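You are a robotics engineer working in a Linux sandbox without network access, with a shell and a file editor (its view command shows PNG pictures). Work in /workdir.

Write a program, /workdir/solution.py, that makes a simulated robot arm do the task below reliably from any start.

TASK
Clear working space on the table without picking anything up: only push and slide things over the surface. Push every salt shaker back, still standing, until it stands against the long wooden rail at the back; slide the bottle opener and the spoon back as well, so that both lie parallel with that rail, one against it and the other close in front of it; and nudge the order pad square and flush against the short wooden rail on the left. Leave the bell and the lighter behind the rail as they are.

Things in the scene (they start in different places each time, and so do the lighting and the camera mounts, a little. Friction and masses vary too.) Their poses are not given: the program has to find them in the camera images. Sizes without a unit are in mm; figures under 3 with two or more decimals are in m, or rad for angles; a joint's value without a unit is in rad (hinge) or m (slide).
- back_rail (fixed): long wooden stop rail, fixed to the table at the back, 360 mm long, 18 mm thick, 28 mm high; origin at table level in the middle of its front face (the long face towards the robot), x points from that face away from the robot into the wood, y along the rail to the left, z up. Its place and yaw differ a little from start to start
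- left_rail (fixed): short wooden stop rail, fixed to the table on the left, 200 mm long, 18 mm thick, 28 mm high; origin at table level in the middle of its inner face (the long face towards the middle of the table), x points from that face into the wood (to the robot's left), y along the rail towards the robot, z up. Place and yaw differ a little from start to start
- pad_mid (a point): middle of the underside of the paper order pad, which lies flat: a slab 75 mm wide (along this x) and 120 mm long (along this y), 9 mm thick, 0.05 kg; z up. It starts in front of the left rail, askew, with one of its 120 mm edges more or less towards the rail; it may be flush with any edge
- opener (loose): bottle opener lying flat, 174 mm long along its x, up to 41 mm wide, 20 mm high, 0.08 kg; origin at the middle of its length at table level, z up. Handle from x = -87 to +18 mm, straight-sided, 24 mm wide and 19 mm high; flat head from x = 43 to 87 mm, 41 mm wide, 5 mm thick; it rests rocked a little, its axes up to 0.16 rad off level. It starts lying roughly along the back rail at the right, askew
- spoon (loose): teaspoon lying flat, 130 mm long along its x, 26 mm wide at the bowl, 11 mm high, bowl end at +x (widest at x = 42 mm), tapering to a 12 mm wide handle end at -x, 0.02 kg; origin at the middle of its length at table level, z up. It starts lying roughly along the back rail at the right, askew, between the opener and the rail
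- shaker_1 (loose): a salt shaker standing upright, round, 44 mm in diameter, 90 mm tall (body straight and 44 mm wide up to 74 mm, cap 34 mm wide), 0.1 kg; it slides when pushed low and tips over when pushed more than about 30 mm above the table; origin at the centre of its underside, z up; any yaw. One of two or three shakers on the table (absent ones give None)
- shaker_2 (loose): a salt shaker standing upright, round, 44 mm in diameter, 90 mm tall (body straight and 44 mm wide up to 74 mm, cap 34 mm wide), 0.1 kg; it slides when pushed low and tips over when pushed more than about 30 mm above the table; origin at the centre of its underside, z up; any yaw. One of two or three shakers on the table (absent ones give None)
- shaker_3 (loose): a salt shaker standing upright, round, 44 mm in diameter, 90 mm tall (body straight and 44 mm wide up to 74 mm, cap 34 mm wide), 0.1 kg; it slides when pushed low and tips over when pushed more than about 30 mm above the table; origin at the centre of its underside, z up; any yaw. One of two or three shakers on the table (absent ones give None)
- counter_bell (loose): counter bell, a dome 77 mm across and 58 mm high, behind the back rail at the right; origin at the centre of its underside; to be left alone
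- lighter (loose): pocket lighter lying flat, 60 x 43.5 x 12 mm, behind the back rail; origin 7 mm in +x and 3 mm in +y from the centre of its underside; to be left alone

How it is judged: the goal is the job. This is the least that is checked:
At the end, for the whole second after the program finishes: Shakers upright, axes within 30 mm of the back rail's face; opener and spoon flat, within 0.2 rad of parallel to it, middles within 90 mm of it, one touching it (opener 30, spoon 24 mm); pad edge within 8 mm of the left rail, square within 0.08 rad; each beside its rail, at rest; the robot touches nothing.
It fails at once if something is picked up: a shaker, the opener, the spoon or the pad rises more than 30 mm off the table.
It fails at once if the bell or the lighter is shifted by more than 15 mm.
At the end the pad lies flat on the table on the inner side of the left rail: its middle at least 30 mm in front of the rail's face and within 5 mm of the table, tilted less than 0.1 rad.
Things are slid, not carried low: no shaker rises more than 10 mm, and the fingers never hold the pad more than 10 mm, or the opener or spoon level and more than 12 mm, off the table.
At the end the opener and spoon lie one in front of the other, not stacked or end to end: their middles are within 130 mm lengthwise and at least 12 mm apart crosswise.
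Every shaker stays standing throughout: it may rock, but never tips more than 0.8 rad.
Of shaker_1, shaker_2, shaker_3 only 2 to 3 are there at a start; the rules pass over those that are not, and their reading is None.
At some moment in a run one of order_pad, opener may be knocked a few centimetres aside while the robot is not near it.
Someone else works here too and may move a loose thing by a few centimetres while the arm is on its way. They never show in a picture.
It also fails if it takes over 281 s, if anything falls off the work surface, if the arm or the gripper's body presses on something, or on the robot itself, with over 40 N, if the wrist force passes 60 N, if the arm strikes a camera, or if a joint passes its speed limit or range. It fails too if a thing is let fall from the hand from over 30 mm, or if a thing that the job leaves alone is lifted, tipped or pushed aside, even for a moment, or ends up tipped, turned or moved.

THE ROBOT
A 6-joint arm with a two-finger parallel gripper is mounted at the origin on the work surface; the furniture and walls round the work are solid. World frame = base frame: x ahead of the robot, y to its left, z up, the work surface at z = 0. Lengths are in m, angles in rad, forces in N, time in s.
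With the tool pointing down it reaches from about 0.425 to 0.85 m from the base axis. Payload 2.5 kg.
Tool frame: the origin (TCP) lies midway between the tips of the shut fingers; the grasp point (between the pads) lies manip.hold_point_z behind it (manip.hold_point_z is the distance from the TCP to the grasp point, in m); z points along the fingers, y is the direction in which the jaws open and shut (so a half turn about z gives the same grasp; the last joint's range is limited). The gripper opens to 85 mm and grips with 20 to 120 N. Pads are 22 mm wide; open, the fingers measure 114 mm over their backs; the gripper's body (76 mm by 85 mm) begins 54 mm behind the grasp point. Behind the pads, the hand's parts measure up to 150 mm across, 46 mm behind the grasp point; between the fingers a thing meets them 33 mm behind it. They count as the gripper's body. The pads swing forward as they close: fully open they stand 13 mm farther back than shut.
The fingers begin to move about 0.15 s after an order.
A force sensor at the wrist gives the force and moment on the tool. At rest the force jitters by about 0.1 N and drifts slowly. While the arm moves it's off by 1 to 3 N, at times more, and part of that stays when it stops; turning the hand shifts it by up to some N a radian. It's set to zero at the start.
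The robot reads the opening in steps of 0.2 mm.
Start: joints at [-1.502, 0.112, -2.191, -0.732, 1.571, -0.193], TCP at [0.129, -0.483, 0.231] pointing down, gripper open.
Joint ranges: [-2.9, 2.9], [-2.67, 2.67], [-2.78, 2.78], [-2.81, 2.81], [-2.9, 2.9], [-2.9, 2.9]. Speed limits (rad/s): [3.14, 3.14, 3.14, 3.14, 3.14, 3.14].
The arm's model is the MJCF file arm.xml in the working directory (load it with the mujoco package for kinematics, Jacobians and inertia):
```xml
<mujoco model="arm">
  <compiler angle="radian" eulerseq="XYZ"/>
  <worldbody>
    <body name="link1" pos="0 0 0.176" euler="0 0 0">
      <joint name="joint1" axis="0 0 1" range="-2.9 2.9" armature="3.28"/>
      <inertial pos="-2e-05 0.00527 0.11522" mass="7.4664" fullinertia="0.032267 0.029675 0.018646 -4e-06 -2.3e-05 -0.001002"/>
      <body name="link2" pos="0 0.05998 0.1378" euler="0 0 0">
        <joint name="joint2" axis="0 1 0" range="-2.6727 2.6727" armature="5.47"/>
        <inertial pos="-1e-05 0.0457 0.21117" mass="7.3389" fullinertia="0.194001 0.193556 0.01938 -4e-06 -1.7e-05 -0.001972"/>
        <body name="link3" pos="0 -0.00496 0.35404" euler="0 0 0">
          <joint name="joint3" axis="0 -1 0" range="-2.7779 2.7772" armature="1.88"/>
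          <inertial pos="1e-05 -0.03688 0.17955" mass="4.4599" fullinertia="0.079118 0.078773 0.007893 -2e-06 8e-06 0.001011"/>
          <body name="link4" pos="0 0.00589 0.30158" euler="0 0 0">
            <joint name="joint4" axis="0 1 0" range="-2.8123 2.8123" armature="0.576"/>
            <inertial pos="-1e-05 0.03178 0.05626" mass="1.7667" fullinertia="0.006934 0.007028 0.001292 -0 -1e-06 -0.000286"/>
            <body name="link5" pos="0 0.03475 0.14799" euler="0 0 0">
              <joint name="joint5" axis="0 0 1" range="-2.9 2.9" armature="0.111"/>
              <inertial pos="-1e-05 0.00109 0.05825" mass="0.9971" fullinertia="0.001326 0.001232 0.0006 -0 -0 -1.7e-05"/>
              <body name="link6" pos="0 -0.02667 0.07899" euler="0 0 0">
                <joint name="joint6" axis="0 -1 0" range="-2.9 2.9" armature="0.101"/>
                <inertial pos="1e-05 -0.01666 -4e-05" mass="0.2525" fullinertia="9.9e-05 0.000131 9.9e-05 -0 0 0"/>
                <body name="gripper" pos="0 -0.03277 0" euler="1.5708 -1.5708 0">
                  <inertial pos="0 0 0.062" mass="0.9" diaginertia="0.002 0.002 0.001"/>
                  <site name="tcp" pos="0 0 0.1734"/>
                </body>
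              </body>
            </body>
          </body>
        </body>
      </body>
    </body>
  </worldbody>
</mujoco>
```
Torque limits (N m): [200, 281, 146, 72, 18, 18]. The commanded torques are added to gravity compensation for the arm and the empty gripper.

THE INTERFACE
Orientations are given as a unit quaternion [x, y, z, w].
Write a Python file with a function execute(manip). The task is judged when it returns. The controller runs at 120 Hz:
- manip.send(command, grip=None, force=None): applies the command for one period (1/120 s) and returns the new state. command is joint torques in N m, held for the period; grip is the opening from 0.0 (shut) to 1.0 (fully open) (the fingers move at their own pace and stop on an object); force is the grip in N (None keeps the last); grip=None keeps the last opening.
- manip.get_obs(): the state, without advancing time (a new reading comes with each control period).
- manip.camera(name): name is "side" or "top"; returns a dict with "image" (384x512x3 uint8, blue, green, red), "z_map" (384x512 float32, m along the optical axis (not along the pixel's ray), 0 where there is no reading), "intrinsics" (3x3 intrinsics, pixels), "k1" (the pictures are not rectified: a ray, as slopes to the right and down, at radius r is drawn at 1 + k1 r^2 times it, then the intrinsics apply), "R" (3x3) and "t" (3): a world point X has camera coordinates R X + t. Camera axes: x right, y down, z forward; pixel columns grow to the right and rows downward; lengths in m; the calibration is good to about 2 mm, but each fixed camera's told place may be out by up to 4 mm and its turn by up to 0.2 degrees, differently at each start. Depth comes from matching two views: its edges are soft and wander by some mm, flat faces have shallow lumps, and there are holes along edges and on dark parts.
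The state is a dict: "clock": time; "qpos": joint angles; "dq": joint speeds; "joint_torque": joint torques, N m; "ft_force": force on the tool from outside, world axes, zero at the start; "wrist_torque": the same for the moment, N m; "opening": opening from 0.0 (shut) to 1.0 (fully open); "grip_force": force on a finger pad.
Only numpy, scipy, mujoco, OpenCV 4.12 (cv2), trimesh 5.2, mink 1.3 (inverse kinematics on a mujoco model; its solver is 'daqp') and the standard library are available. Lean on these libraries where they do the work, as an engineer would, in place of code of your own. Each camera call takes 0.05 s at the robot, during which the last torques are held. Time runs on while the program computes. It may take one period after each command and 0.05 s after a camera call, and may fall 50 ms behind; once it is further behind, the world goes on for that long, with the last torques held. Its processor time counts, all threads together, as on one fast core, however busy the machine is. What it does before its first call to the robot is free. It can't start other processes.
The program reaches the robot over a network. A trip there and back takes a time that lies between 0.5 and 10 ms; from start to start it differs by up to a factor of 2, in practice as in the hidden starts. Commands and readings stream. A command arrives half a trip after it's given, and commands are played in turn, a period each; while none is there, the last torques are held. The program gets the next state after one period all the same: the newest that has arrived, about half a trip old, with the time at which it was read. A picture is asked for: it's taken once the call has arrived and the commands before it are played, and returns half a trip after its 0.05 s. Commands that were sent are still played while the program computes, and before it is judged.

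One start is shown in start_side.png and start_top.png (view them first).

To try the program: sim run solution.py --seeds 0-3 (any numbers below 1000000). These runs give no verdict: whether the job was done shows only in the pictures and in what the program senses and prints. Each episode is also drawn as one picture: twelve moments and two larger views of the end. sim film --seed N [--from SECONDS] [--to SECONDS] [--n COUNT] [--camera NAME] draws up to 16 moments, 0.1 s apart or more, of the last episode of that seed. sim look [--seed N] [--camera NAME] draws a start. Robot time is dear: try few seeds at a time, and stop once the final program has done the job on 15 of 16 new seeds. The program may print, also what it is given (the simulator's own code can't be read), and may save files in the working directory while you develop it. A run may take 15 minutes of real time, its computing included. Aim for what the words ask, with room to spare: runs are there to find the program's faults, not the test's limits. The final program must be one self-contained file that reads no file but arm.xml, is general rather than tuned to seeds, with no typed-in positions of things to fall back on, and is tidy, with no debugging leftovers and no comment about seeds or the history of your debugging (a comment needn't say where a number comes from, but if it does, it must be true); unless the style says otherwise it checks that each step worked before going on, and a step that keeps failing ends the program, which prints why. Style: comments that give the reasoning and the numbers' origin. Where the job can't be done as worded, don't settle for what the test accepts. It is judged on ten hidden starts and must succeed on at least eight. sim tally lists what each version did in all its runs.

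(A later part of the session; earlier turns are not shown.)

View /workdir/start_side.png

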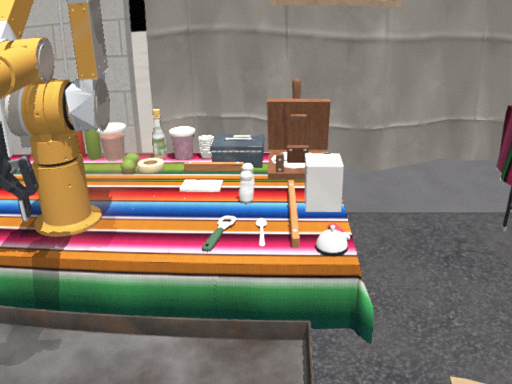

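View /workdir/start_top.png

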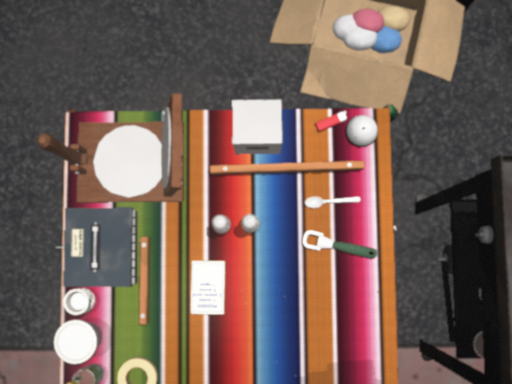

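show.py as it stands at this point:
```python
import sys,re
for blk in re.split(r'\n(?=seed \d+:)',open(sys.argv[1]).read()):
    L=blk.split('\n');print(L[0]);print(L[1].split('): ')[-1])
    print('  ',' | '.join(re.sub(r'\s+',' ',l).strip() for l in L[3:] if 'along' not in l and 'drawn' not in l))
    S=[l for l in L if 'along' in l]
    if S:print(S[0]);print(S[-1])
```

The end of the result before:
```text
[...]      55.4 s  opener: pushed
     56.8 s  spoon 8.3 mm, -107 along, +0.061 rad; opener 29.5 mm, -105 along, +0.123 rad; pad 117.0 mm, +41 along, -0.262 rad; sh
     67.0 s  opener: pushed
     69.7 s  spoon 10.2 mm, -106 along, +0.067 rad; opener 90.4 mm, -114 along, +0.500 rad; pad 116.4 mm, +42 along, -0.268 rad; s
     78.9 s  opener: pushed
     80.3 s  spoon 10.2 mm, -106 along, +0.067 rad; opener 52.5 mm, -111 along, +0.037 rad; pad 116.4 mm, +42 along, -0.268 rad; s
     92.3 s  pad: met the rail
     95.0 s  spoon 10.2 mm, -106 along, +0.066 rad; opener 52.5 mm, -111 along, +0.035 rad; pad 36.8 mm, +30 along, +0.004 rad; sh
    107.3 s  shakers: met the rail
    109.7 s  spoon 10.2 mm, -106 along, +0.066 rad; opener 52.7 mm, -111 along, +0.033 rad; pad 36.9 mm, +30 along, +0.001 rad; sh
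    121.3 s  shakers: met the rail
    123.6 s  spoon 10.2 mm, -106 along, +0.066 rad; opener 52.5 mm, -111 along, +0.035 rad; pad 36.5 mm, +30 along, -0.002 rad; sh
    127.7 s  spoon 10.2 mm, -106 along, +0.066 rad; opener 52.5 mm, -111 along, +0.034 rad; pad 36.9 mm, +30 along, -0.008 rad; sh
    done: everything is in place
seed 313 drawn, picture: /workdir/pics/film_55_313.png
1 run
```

```bash
cd /workdir; sed -n '/^class Planner/,/    def rake_stroke/p' solution.py; python - <<'E'
import ast,re
s=open('solution.py').read();t=ast.parse(s)
names=[n.name for n in ast.walk(t) if isinstance(n,(ast.FunctionDef,ast.ClassDef))]+[x.id for n in t.body if isinstance(n,ast.Assign) for x in ast.walk(n.targets[0]) if isinstance(x,ast.Name)]
print([n for n in names if len(re.findall(r'\b'+n+r'\b',s))<2], len(s.split('\n')), max(map(len,s.split('\n'))))
E
```

```text
class Planner:
    """Says what is left to do in a scene and finds a stroke for it that touches nothing else."""

    def __init__(self, arm, scene, clutter, extra_mm=0):
        self.arm, self.scene, self.clutter, self.extra_mm = arm, scene, clutter, extra_mm
        self.back = scene.rails["back"]

    # What is left to do

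    def rail_of(self, name):
        return self.scene.rails["left" if name == "pad" else "back"]

    def placement(self, name):
        """A flat thing's distance from its rail, its place along it, and its turn from it."""
        rail = self.rail_of(name)
        pose = self.scene.flat[name]
        depth, along = to_local(rail, pose[:2])
        turn = wrap(pose[2] - rail[2] - np.pi / 2, np.pi / 2 if name == "pad" else np.pi)
        return -depth, along, turn

    def goal(self, name):
        """The distance from the rail and the turn at which a flat thing should end."""
        if name == "spoon":
            bowl_left = np.sin(self.scene.flat[name][2] - self.back[2]) > 0
            return SPOON_REST_DISTANCE, SPOON_REST_ANGLE if bowl_left else -SPOON_REST_ANGLE
        if name == "opener":
            # The spoon's bowl, half the opener's head, and 4 mm so that it cannot ride up.
            return 0.026 + 0.0205 + 0.004, 0.0
        long_edge = abs(np.cos(self.scene.flat[name][2] - self.scene.rails["left"][2])) < 0.707
        return 0.0375 if long_edge else 0.060, 0.0

    def goal_along(self, name):
        """The nearest place along the rail that is on it and leaves the shakers their lanes."""
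        along = self.placement(name)[1]
        if name != "pad":
            lane = to_local(self.back, self.scene.shakers[0])[1] - SHAKER_RADIUS - 0.008
            along = min(along, lane - SHAPES[name].x[-1])
        return np.clip(along, -ALONG_LIMIT[name], ALONG_LIMIT[name])

    def shaker_gaps(self):
        return [-to_local(self.back, xy)[0] - SHAKER_RADIUS for xy in self.scene.shakers]

    def misfit(self, name):
        """How far a flat thing has to go to lie back and parallel; 0 if it does."""
        near, square = FLAT_TOLERANCE[name]
        distance, _, turn = self.placement(name)
        goal_distance, goal_turn = self.goal(name)
        if distance - goal_distance <= near and abs(turn - goal_turn) <= square:
            return 0.0
        return max(distance - goal_distance, 0) + 0.06 * abs(turn - goal_turn)

    def astray(self, name):
        """How far the opener or the pad lies out of place along its rail, if over 20 mm."""
        excess = abs(self.placement(name)[1] - self.goal_along(name))
        return excess if name != "spoon" and excess > 0.02 else 0.0

    def overlap(self):
        """How far the opener has ridden over the spoon, if more than the 3 mm a look may err."""
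        spoon = to_world(self.scene.flat["spoon"], SHAPES["spoon"].outline)
        x, y = to_local(self.scene.flat["opener"], spoon).T
        depth = np.max(SHAPES["opener"].half_width(x) - np.abs(y))
        return depth if depth > 0.003 else 0.0

    def opener_jammed(self):
        """Whether pushing it further back cannot help: part of its handle is too far back now."""
        handle = to_world(self.scene.flat["opener"], [[-0.065, 0], [0.013, 0]])  # the finger places
        too_far = -to_local(self.back, handle)[:, 0].max() < self.goal("opener")[0]
        return self.overlap() > 0 or (too_far and self.misfit("opener") > 0)

    def remaining(self):
        """For each unfinished job, in the order of work, roughly how far there is to go."""
        jobs = {name: self.misfit(name) + self.astray(name) for name in SHAPES}
        jobs["opener"] += self.overlap()
        jobs["shakers"] = sum(gap for gap in self.shaker_gaps() if gap > SHAKER_TOLERANCE)
        return {name: distance for name, distance in jobs.items() if distance > 0}

    def summary(self):
        flat = ["{} {:.1f} mm, {:+.0f} along, {:+.3f} rad".format(
            name, *np.multiply(self.placement(name), [1000, 1000, 1])) for name in SHAPES]
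        shakers = ["{:.1f} ({:+.0f})".format(*to_local(self.back, xy) * [-1000, 1000])
                   for xy in self.scene.shakers]
        return "; ".join(flat) + "; shakers " + ", ".join(shakers)

    def next_stroke(self, jobs):
        """The first job that can be worked on now; doing it often unblocks the others."""
        for name in jobs:
            if name == "shakers":
                stroke = self.shaker_stroke()
            elif name == "opener" and ("spoon" in jobs or self.opener_jammed()):
                # Pushed back now it would shut the spoon in, or only wedge itself tighter.
                stroke = self.free_opener() if self.opener_crowds_spoon() else None
            else:
                stroke = self.flat_stroke(name)
            if stroke:
                return stroke
        # All is blocked, as when the opener has been knocked in among the shakers.
        stroke = self.free_opener() if set(jobs) != {"pad"} else None
        if not stroke and "spoon" not in jobs and self.misfit("opener"):
            stroke = self.rake_stroke("opener")  # it cannot finish, but takes out some of the skew
        if not stroke:
            raise Failure("no safe stroke for: " + ", ".join(jobs))
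        return stroke

    def flat_stroke(self, name):
        """Rake a thing back, but first push it lengthwise if steering cannot make that shift."""
        distance, along, _ = self.placement(name)
        steerable = 0.3 * (distance - self.goal(name)[0]) + 0.015
        return ((abs(self.goal_along(name) - along) > steerable and self.end_stroke(name))
                or (self.misfit(name) and self.rake_stroke(name)) or self.end_stroke(name))

    def opener_crowds_spoon(self):
        apart = self.placement("opener")[0] - self.placement("spoon")[0]
        return apart < SPOON_ROOM - 0.01 or self.opener_jammed()

    def free_opener(self):
        """Get the opener out into the open; first in from the rail's end, near the table's edge."""
        return ((self.astray("opener") and self.end_stroke("opener"))
                or self.room_stroke() or self.end_stroke("opener"))

    # Strokes

    def obstacles(self, without):
        return Obstacles(self.scene, self.clutter, without, self.extra_mm)

    def hover_over(self, pose, gap):
        """The pose above this one; close in, the hand must straighten to get that high."""
        for tilt in pose[4] - np.arange(0, 0.45, 0.1):
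            hover = np.r_[pose[:2], HOVER_Z, pose[3], tilt, pose[5]]
            if self.arm.solve(line(hover, pose, 0.012), gap) is not None:
                return hover
        return None

    def feasible(self, stroke, obstacles):
        """The way there, coming down, pushing, rising and the way back are in reach and clear."""
        hand = hand_points(stroke.gap)
        if (obstacles.touched(stroke.path, hand).any()
                or self.arm.solve(stroke.path[::3], stroke.gap) is None):
            return False
        last = stroke.released(stroke.path[-1])
        poses = []
        for low in (stroke.path[0], last):
            hover = self.hover_over(low, stroke.gap)
            if hover is None:
                return False
            way = self.arm.way_from_park(self.arm.solve([hover], stroke.gap)[0])
            poses += [line(hover, low, 0.012), [self.arm.pose_at(q, stroke.gap) for q in way]]
        return not obstacles.touched(np.vstack(poses), hand).any()

    def probe_stroke(self, name):
        """Touch a rail's face with shut fingers, above anything flat that lies before it."""
        rail = self.scene.rails[name]
        obstacles = self.obstacles(without=name)
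        error = 0.012  # more than the camera's 4 mm, 2 mm and 0.2 degrees at 1.3 m add up to
        # The bare ends first: the napkin box and the cash box stand behind the others.
        for share in (0.3, 0.15, 0.0, 0.4, -0.15, -0.3):
            along = share * RAIL_LENGTH[name] * (-1 if name == "back" else 1)
            touch = np.r_[to_world(rail, [0, along]), 0.018, rail[2], 0, 0]
            start = advanced(touch, -error - 0.002)
            if self.feasible(Stroke(name, 0.0, line(start, advanced(touch, error))), obstacles):
                return Stroke(name, 0.0, line(start, touch), error, error)
        raise Failure(f"no free place to touch the {name} rail")

    def rake_stroke(self, name):
['execute'] 1153 100
```

```bash
cd /workdir; md5sum solution.py; for r in 400-403 404-407 408-411 412-415; do sim run solution.py --seeds $r > h$r.log; python show.py h$r.log; [ $(cat h4*.log | grep -c "stopped") -le 1 ] || break; done
```

```text
b2536ff80f389fb44ae74a1991aee92b  solution.py
seed 400: ran (112.42 s, 11.61 s of it while the program computed)
{'wrist_N': 4.47, 'joint_speed': 0.55}; upsets: ['order_pad knocked at 62.8 s']
   12.0 s back rail: met the rail | 24.1 s left rail: met the rail | camera error -2.9, +2.1 mm | 36.9 s spoon: met the rail | 48.9 s opener: pushed | 61.9 s pad: met the rail | 75.6 s shakers: met the rail | 89.9 s shakers: met the rail | 103.5 s shakers: met the rail | done: everything is in place
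     27.0 s  spoon 56.8 mm, -131 along, +0.270 rad; opener 173.3 mm, -134 along, -0.098 rad; pad 105.1 mm, -28 along, -0.401 rad; shakers 121.4 (+16), 104.4 (+80), 86.2 (+151)
    109.9 s  spoon 10.5 mm, -113 along, +0.062 rad; opener 51.5 mm, -125 along, +0.030 rad; pad 37.0 mm, +4 along, -0.007 rad; shakers 21.5 (+13), 22.2 (+78), 21.2 (+152)
seed 401: ran (106.72 s, 11.57 s of it while the program computed)
{'wrist_N': 4.96, 'joint_speed': 0.55}; upsets: ['order_pad was moved 19 mm at 16.2 s']
   12.2 s back rail: met the rail | 17.7 s left rail: something was moved | 31.1 s left rail: met the rail | camera error +0.9, -0.2 mm | 44.4 s spoon: met the rail | 56.7 s opener: pushed | 70.6 s pad: met the rail | 84.7 s shakers: met the rail | 97.8 s shakers: met the rail | done: everything is in place
     34.0 s  spoon 77.3 mm, -117 along, +0.026 rad; opener 183.1 mm, -113 along, +0.044 rad; pad 143.2 mm, +2 along, +0.348 rad; shakers 85.7 (+85), 69.5 (+154)
    104.3 s  spoon 10.1 mm, -108 along, +0.066 rad; opener 52.4 mm, -113 along, +0.030 rad; pad 37.1 mm, +3 along, +0.000 rad; shakers 21.0 (+84), 20.1 (+154)
seed 402: ran (105.22 s, 11.98 s of it while the program computed)
{'wrist_N': 4.33, 'joint_speed': 0.54}; upsets: ['order_pad was moved 20 mm at 16.7 s']
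   12.8 s back rail: met the rail | 18.5 s left rail: something was moved | 31.6 s left rail: met the rail | camera error +4.1, -3.1 mm | 44.5 s spoon: met the rail | 56.4 s opener: pushed | 68.8 s pad: met the rail | 83.8 s shakers: met the rail | 96.4 s shakers: met the rail | done: everything is in place
     34.5 s  spoon 60.9 mm, -138 along, +0.133 rad; opener 167.4 mm, -128 along, +0.268 rad; pad 85.4 mm, +14 along, +0.202 rad; shakers 120.0 (+75), 68.9 (+146)
    103.0 s  spoon 10.2 mm, -119 along, +0.069 rad; opener 51.7 mm, -124 along, +0.028 rad; pad 37.6 mm, +15 along, +0.000 rad; shakers 22.1 (+73), 20.0 (+145)
seed 403: ran (137.7 s, 14.59 s of it while the program computed)
{'wrist_N': 4.71, 'joint_speed': 0.55}; upsets: ['order_pad knocked at 7.8 s', 'order_pad was moved 28 mm at 24.9 s']
   10.3 s back rail: something was moved | 20.9 s back rail: met the rail | 26.4 s left rail: something was moved | 40.2 s left rail: met the rail | camera error +1.7, +3.0 mm | 53.3 s spoon: met the rail | 65.4 s opener: pushed | 77.4 s pad: met the rail | 91.0 s shakers: met the rail | 103.7 s shakers: pushed | 117.2 s shakers: met the rail | 128.9 s shakers: met the rail | done: everything is in place | 4 run | 
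     43.1 s  spoon 70.0 mm, -120 along, -0.169 rad; opener 164.2 mm, -120 along, -0.340 rad; pad 66.8 mm, +33 along, -0.143 rad; shakers 83.6 (+14), 97.8 (+83), 83.4 (+147)
    135.5 s  spoon 9.7 mm, -108 along, +0.070 rad; opener 50.7 mm, -122 along, +0.030 rad; pad 36.4 mm, +31 along, +0.011 rad; shakers 21.7 (+11), 20.6 (+77), 21.2 (+147)
seed 404: ran (121.08 s, 11.83 s of it while the program computed)
{'wrist_N': 3.99, 'joint_speed': 0.54}; upsets: ['order_pad was moved 27 mm at 15.9 s', 'order_pad knocked at 70.2 s']
   12.0 s back rail: met the rail | 17.4 s left rail: something was moved | 30.6 s left rail: met the rail | camera error +1.5, -2.2 mm | 43.6 s spoon: met the rail | 55.2 s opener: pushed | 69.2 s pad: met the rail | 82.6 s pad: pushed | 98.4 s shakers: met the rail | 112.3 s shakers: met the rail | done: everything is in place
     33.6 s  spoon 67.0 mm, -127 along, -0.055 rad; opener 152.1 mm, -122 along, -0.051 rad; pad 150.9 mm, -4 along, +0.368 rad; shakers 108.9 (+88), 108.8 (+154)
    118.8 s  spoon 10.3 mm, -109 along, +0.071 rad; opener 51.8 mm, -123 along, +0.026 rad; pad 36.8 mm, -30 along, -0.003 rad; shakers 20.8 (+88), 21.1 (+155)
seed 405: ran (170.72 s, 16.12 s of it while the program computed)
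{'wrist_N': 4.9, 'joint_speed': 0.54}; upsets: ['opener knocked at 57.2 s']
   12.1 s back rail: met the rail | 24.8 s left rail: met the rail | camera error +1.3, +7.3 mm | 38.3 s spoon: met the rail | 50.0 s opener: pushed | 59.7 s pad: something was moved | 70.8 s opener: pushed | 82.4 s opener: pushed | 97.9 s pad: met the rail | 111.2 s shakers: pushed | 123.5 s shakers: pushed | 136.9 s shakers: met the rail | 150.5 s shakers: met the rail | 162.1 s shakers: met the rail | done: everything is in place
     27.8 s  spoon 83.7 mm, -127 along, +0.025 rad; opener 167.8 mm, -118 along, +0.248 rad; pad 137.8 mm, +23 along, +0.342 rad; shakers 144.4 (+23), 87.2 (+87), 113.5 (+156)
    168.5 s  spoon 9.5 mm, -108 along, +0.075 rad; opener 49.7 mm, -95 along, +0.049 rad; pad 36.0 mm, +24 along, -0.005 rad; shakers 21.0 (+21), 20.5 (+87), 21.1 (+157)
seed 406: ran (147.87 s, 14.31 s of it while the program computed)
{'wrist_N': 4.46, 'joint_speed': 0.55}; upsets: ['opener knocked at 23.2 s']
   11.6 s back rail: met the rail | 23.3 s left rail: met the rail | camera error -1.8, -0.1 mm | 36.1 s spoon: met the rail | 49.5 s pad: met the rail | 62.7 s shakers: pushed | 77.4 s shakers: met the rail | 89.8 s shakers: met the rail | 102.1 s shakers: pushed | 114.9 s opener: pushed | 125.7 s shakers: pushed | 138.9 s shakers: met the rail | done: everything is in place
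     26.2 s  spoon 58.8 mm, -127 along, -0.012 rad; opener 166.1 mm, -53 along, -0.179 rad; pad 120.6 mm, +8 along, -0.264 rad; shakers 101.9 (+16), 103.0 (+86), 114.4 (+154)
    145.8 s  spoon 10.1 mm, -110 along, +0.070 rad; opener 52.4 mm, -53 along, +0.030 rad; pad 37.3 mm, +9 along, -0.008 rad; shakers 21.2 (+45), 20.5 (+107), 20.8 (+155)
seed 407: ran (108.16 s, 11.04 s of it while the program computed)
{'wrist_N': 3.99, 'joint_speed': 0.55}; upsets: ['opener knocked at 48.6 s']
   11.5 s back rail: met the rail | 23.6 s left rail: met the rail | camera error -3.9, +1.4 mm | 36.6 s spoon: met the rail | 48.0 s opener: pushed | 57.8 s opener: pushed | 70.8 s pad: met the rail | 84.6 s shakers: met the rail | 99.3 s shakers: met the rail | done: everything is in place | 4 run | 
     26.6 s  spoon 63.6 mm, -124 along, -0.045 rad; opener 145.7 mm, -121 along, -0.260 rad; pad 115.0 mm, +5 along, +0.377 rad; shakers 68.9 (+89), 121.1 (+150)
    105.9 s  spoon 10.2 mm, -108 along, +0.069 rad; opener 51.5 mm, -92 along, +0.027 rad; pad 36.0 mm, +7 along, -0.000 rad; shakers 20.7 (+87), 20.9 (+152)
seed 408: ran (108.44 s, 11.85 s of it while the program computed)
{'wrist_N': 4.78, 'joint_speed': 0.54}; upsets: ['order_pad was moved 26 mm at 16.5 s', 'order_pad knocked at 34.5 s']
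   12.8 s back rail: met the rail | 18.3 s left rail: something was moved | 32.3 s left rail: met the rail | camera error +3.0, +3.8 mm | 45.4 s spoon: met the rail | 57.1 s opener: pushed | 71.3 s pad: met the rail | 86.4 s shakers: met the rail | 99.5 s shakers: met the rail | done: everything is in place
     35.2 s  spoon 65.2 mm, -110 along, +0.321 rad; opener 163.2 mm, -134 along, +0.032 rad; pad 159.8 mm, -65 along, +0.028 rad; shakers 127.6 (+17), 81.7 (+152)
    106.0 s  spoon 10.1 mm, -107 along, +0.069 rad; opener 52.4 mm, -125 along, +0.034 rad; pad 37.6 mm, -30 along, +0.006 rad; shakers 21.6 (+16), 20.8 (+153)
seed 409: ran (98.58 s, 9.84 s of it while the program computed)
{'wrist_N': 3.98, 'joint_speed': 0.54}
   12.6 s back rail: met the rail | 24.3 s left rail: met the rail | camera error +3.9, -0.5 mm | 37.4 s spoon: met the rail | 49.1 s opener: pushed | 61.4 s pad: met the rail | 75.7 s shakers: met the rail | 90.2 s shakers: met the rail | done: everything is in place
     27.3 s  spoon 72.1 mm, -124 along, -0.036 rad; opener 157.4 mm, -116 along, -0.062 rad; pad 85.8 mm, -11 along, -0.063 rad; shakers 117.7 (+23), 99.5 (+153)
     96.4 s  spoon 10.0 mm, -108 along, +0.066 rad; opener 51.5 mm, -118 along, +0.025 rad; pad 37.1 mm, -11 along, +0.002 rad; shakers 20.7 (+22), 21.0 (+153)
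seed 410: ran (125.1 s, 12.5 s of it while the program computed)
{'wrist_N': 4.25, 'joint_speed': 0.55}; upsets: ['order_pad knocked at 62.7 s']
   12.1 s back rail: met the rail | 23.4 s left rail: met the rail | camera error +0.3, -6.4 mm | 36.6 s spoon: met the rail | 48.9 s opener: pushed | 61.7 s pad: met the rail | 75.3 s pad: met the rail | 89.7 s shakers: met the rail | 103.0 s shakers: met the rail | 116.3 s shakers: met the rail | done: everything is in place
     26.3 s  spoon 72.3 mm, -130 along, +0.149 rad; opener 177.9 mm, -135 along, +0.061 rad; pad 107.3 mm, -21 along, +0.205 rad; shakers 89.3 (+12), 72.9 (+81), 82.5 (+151)
    122.9 s  spoon 10.1 mm, -108 along, +0.069 rad; opener 52.3 mm, -125 along, +0.032 rad; pad 36.0 mm, -18 along, +0.007 rad; shakers 21.3 (+10), 22.2 (+80), 21.1 (+151)
seed 411: ran (132.77 s, 13.26 s of it while the program computed)
{'wrist_N': 4.57, 'joint_speed': 0.55}; upsets: ['order_pad knocked at 14.9 s', 'order_pad was moved 29 mm at 16.7 s']
   12.5 s back rail: met the rail | 18.1 s left rail: something was moved | 30.9 s left rail: met the rail | camera error +2.8, -4.2 mm | 44.1 s spoon: met the rail | 56.1 s opener: pushed | 67.3 s pad: pushed | 81.2 s pad: met the rail | 95.3 s shakers: met the rail | 109.8 s shakers: met the rail | 124.2 s shakers: met the rail | done: everything is in place | 4 run | 
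     33.8 s  spoon 69.9 mm, -135 along, -0.022 rad; opener 174.3 mm, -122 along, +0.156 rad; pad 104.3 mm, +71 along, +0.056 rad; shakers 85.7 (+14), 103.7 (+80), 109.5 (+150)
    130.6 s  spoon 9.8 mm, -114 along, +0.065 rad; opener 51.4 mm, -122 along, +0.029 rad; pad 35.7 mm, +29 along, +0.000 rad; shakers 20.4 (+12), 21.9 (+78), 21.6 (+150)
seed 412: ran (144.49 s, 14.72 s of it while the program computed)
{'wrist_N': 4.21, 'joint_speed': 0.55}; upsets: ['opener knocked at 14.1 s']
   11.9 s back rail: met the rail | 17.5 s left rail: something was moved | 30.7 s left rail: met the rail | camera error +0.2, -2.7 mm | 43.3 s opener: pushed | 56.3 s spoon: met the rail | 68.1 s opener: pushed | 81.6 s pad: met the rail | 96.4 s shakers: met the rail | 108.6 s shakers: pushed | 123.0 s shakers: met the rail | 135.6 s shakers: met the rail | done: everything is in place
     33.7 s  spoon 73.6 mm, -112 along, -0.094 rad; opener 125.3 mm, -139 along, -0.077 rad; pad 129.7 mm, -19 along, +0.194 rad; shakers 115.6 (+11), 101.2 (+78), 123.5 (+146)
    142.2 s  spoon 10.3 mm, -108 along, +0.067 rad; opener 52.2 mm, -125 along, +0.025 rad; pad 36.1 mm, -19 along, +0.001 rad; shakers 20.3 (+9), 20.9 (+79), 20.8 (+151)
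seed 413: ran (104.77 s, 11.28 s of it while the program computed)
{'wrist_N': 4.47, 'joint_speed': 0.55}; upsets: ['order_pad was moved 29 mm at 15.3 s']
   11.3 s back rail: met the rail | 16.8 s left rail: something was moved | 29.8 s left rail: met the rail | camera error -5.2, -4.4 mm | 42.6 s spoon: met the rail | 54.1 s opener: pushed | 68.2 s pad: met the rail | 82.1 s shakers: met the rail | 95.7 s shakers: met the rail | done: everything is in place
     32.7 s  spoon 58.1 mm, -123 along, -0.222 rad; opener 155.0 mm, -127 along, +0.200 rad; pad 164.6 mm, +17 along, +0.207 rad; shakers 73.9 (+82), 89.9 (+145)
    102.3 s  spoon 9.9 mm, -109 along, +0.069 rad; opener 52.9 mm, -125 along, +0.023 rad; pad 35.8 mm, +18 along, +0.001 rad; shakers 20.9 (+80), 20.5 (+144)
seed 414: ran (104.95 s, 11.18 s of it while the program computed)
{'wrist_N': 4.82, 'joint_speed': 0.55}; upsets: ['order_pad knocked at 39.3 s']
   11.3 s back rail: met the rail | 23.3 s left rail: met the rail | camera error -2.7, +0.5 mm | 36.3 s spoon: met the rail | 40.2 s opener: something was moved | 52.5 s opener: pushed | 66.9 s pad: met the rail | 82.1 s shakers: met the rail | 96.4 s shakers: met the rail | done: everything is in place
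     26.2 s  spoon 66.9 mm, -120 along, -0.109 rad; opener 177.0 mm, -123 along, -0.253 rad; pad 127.5 mm, -8 along, -0.423 rad; shakers 114.3 (+20), 128.8 (+148)
    102.7 s  spoon 9.8 mm, -108 along, +0.070 rad; opener 51.3 mm, -124 along, +0.023 rad; pad 35.8 mm, -6 along, -0.010 rad; shakers 21.4 (+21), 20.6 (+150)
seed 415: ran (98.62 s, 10.71 s of it while the program computed)
{'wrist_N': 4.36, 'joint_speed': 0.55}; upsets: ['opener knocked at 37.7 s']
   12.0 s back rail: met the rail | 24.0 s left rail: met the rail | camera error -2.6, +0.6 mm | 37.2 s spoon: met the rail | 47.9 s opener: pushed | 60.9 s pad: met the rail | 75.0 s shakers: met the rail | 89.8 s shakers: met the rail | done: everything is in place | 4 run | 
     26.9 s  spoon 71.6 mm, -109 along, -0.057 rad; opener 167.4 mm, -131 along, +0.077 rad; pad 115.1 mm, -11 along, -0.044 rad; shakers 97.3 (+82), 132.5 (+152)
     96.3 s  spoon 10.4 mm, -108 along, +0.066 rad; opener 52.1 mm, -113 along, +0.031 rad; pad 36.8 mm, -11 along, -0.014 rad; shakers 22.1 (+82), 21.6 (+152)
```

```bash
cd /workdir; python - <<'E'
import cv2,glob,numpy as np,os
ims=[]
for s in range(400,416):
    i=cv2.resize(cv2.imread(max(glob.glob('pics/film_*_%d.png'%s),key=os.path.getmtime))[675:,:600][90:385,140:470],None,fx=1.45,fy=1.45,interpolation=cv2.INTER_CUBIC)
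    cv2.putText(i,str(s),(380,410),0,.9,(0,255,255),2);ims.append(i)
cv2.imwrite('m.png',np.vstack([np.hstack(ims[i:i+4]) for i in range(0,16,4)]))
E
sim tally | tail -25; md5sum solution.py; cat h4*.log | grep -cE "landed|blocked|felt no"; mkdir -p dev && mv an*.py cv.py dev.py grab.py kin.py mc.py off.py rare.py show.py t1.py tail.py v3.py viz*.py *.log dev/; rm -rf data __pycache__ o.png p0.png p6.png t.png v0.png v1.png v2.png vs.png; ls
```

View /workdir/m.png

```text
versions 1-4: 14 runs
version 5, dev.py: 2 runs, on seeds 2,18; peak wrist force 5 N, highest fall 0 mm, largest shift of a thing to be left alone 0 mm
version 6, dev.py: 1 runs, on seeds 17; peak wrist force 4 N, highest fall 0 mm, largest shift of a thing to be left alone 0 mm
version 7, dev.py: 1 runs, on seeds 17; peak wrist force 8 N, highest fall 0 mm, largest shift of a thing to be left alone 0 mm
version 8, solution.py: 4 runs, on seeds 100-103; peak wrist force 5 N, highest fall 0 mm, largest shift of a thing to be left alone 0 mm
version 9, dev.py: 2 runs, on seeds 100,103; peak wrist force 2 N, highest fall 0 mm, largest shift of a thing to be left alone 0 mm
version 10, solution.py: 4 runs, on seeds 100,103-105; peak wrist force 5 N, highest fall 0 mm, largest shift of a thing to be left alone 0 mm
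version 11, solution.py: 4 runs, on seeds 200-203; peak wrist force 6 N, highest fall 0 mm, largest shift of a thing to be left alone 0 mm
version 12, solution.py: 1 runs, on seeds 202; peak wrist force 5 N, highest fall 0 mm, largest shift of a thing to be left alone 0 mm
version 13, solution.py: 17 runs, on seeds 202,300-315; peak wrist force 5 N, highest fall 0 mm, largest shift of a thing to be left alone 0 mm
version 14, solution.py: 3 runs, on seeds 313-315; peak wrist force 11 N, highest fall 0 mm, largest shift of a thing to be left alone 0 mm
version 15, dev.py: 1 runs, on seeds 313; peak wrist force 10 N, highest fall 0 mm, largest shift of a thing to be left alone 0 mm
version 16, solution.py as it stands: 17 runs, on seeds 313,400-415; peak wrist force 5 N, highest fall 0 mm, largest shift of a thing to be left alone 0 mm
b2536ff80f389fb44ae74a1991aee92b  solution.py
0
arm.xml
dev
m.png
pics
solution.py
start_side.png
start_top.png
```

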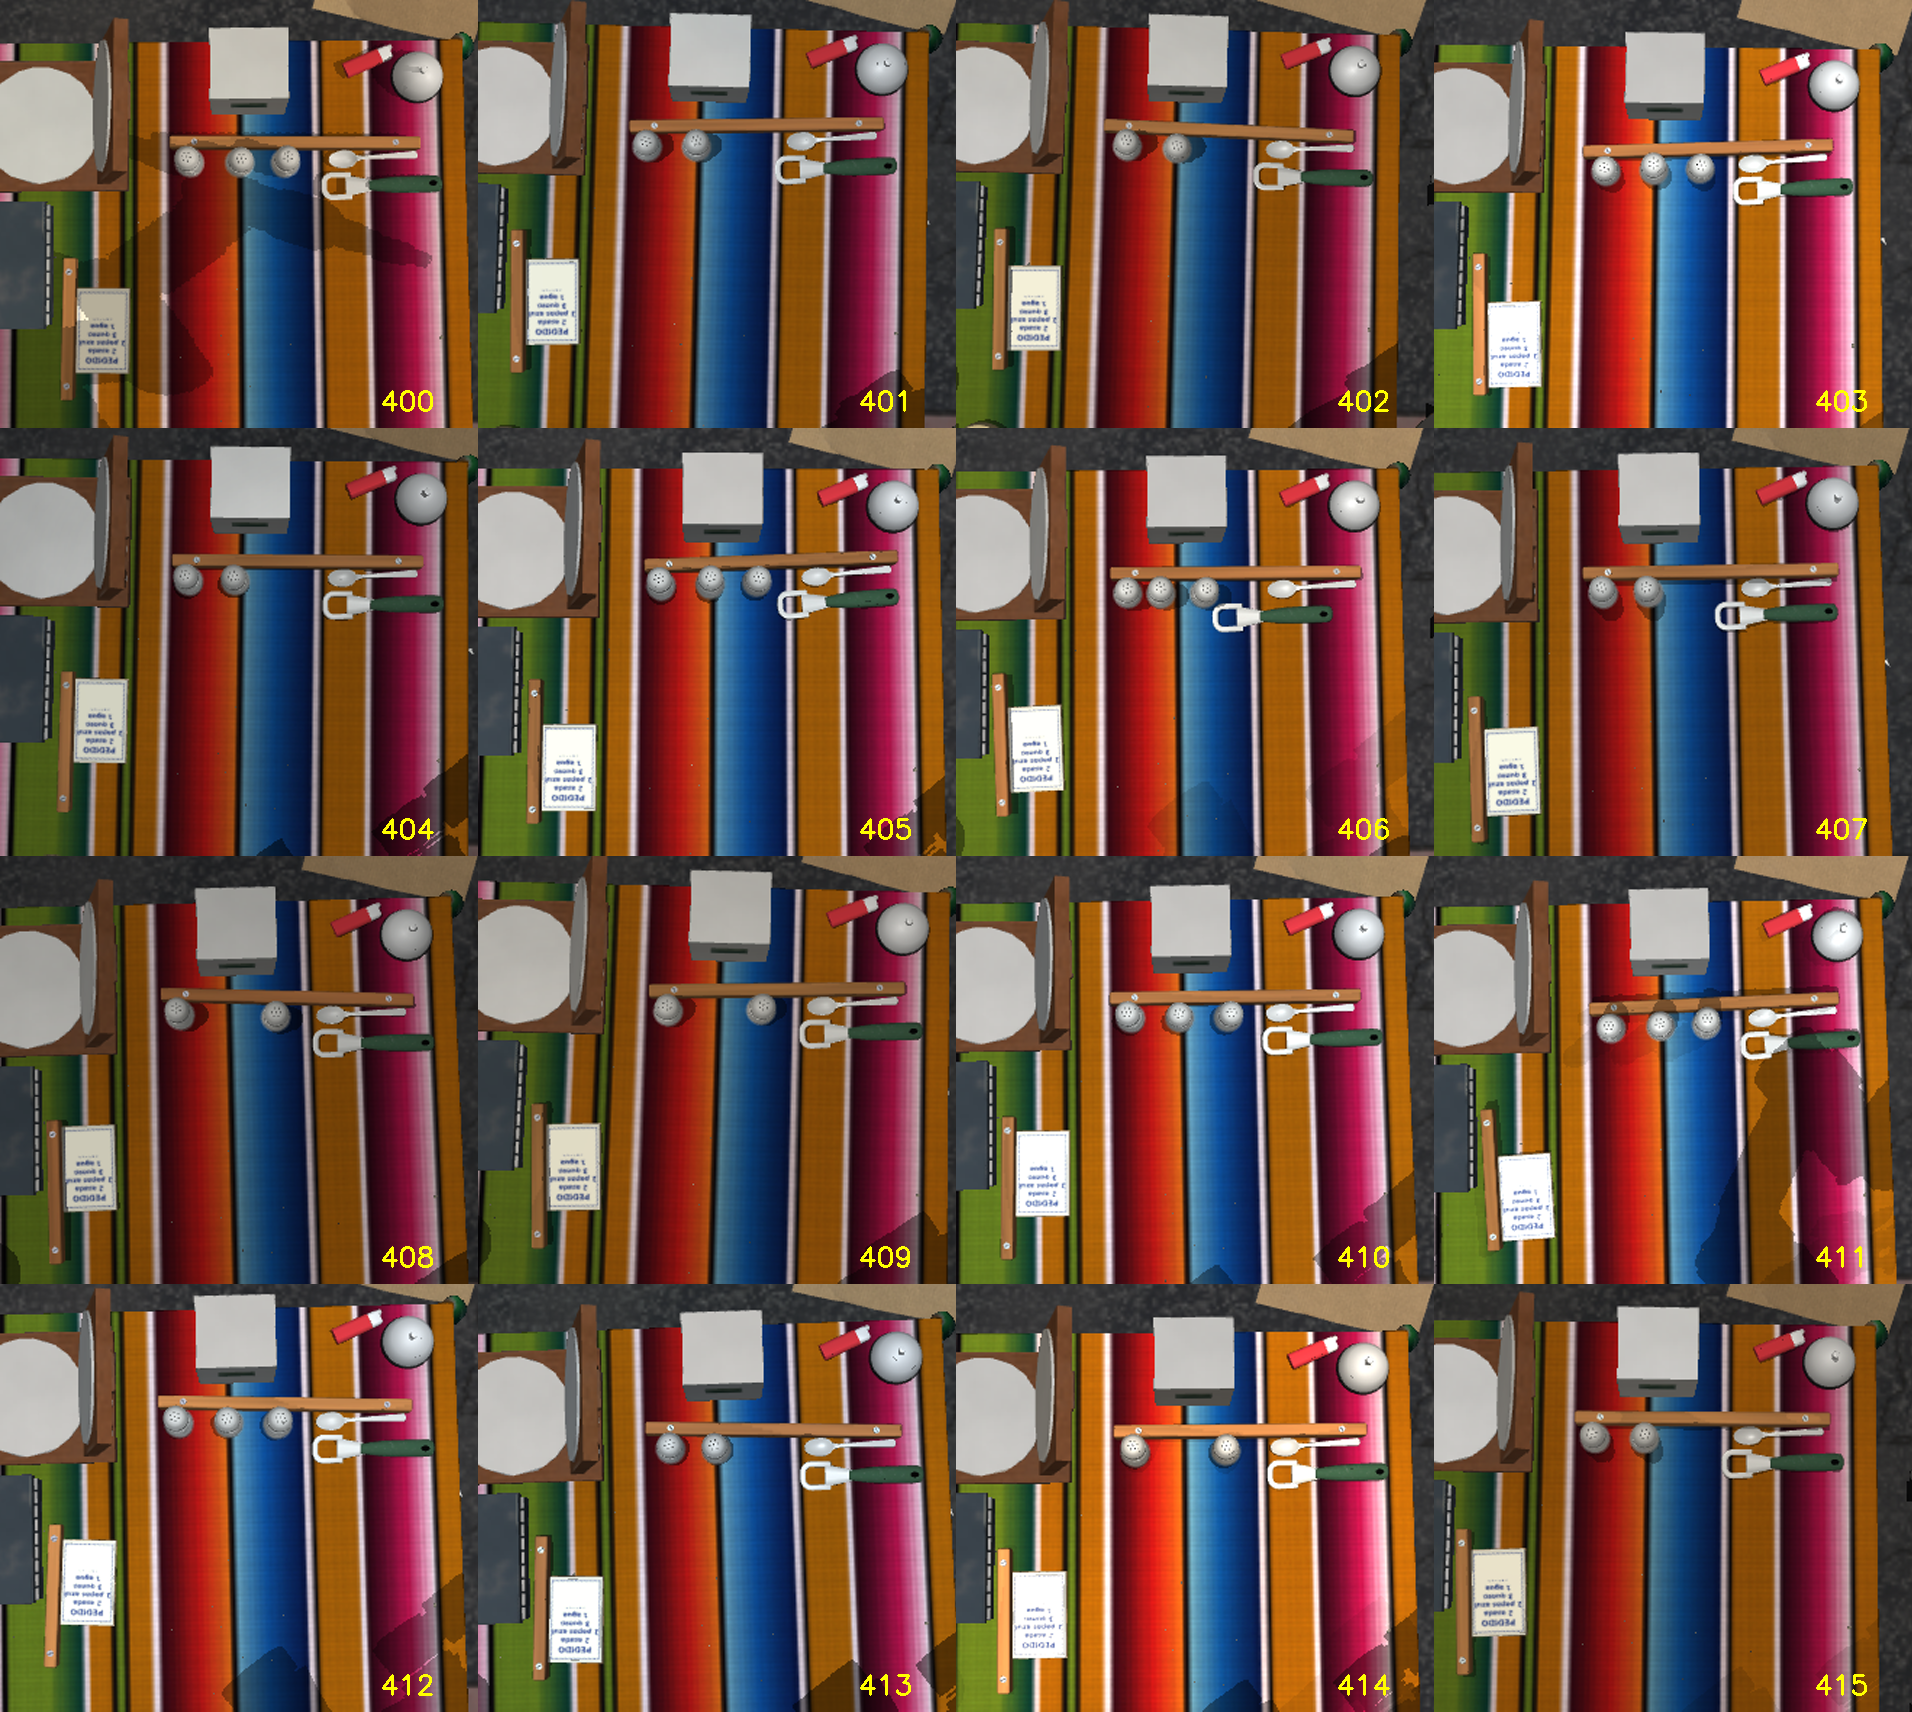

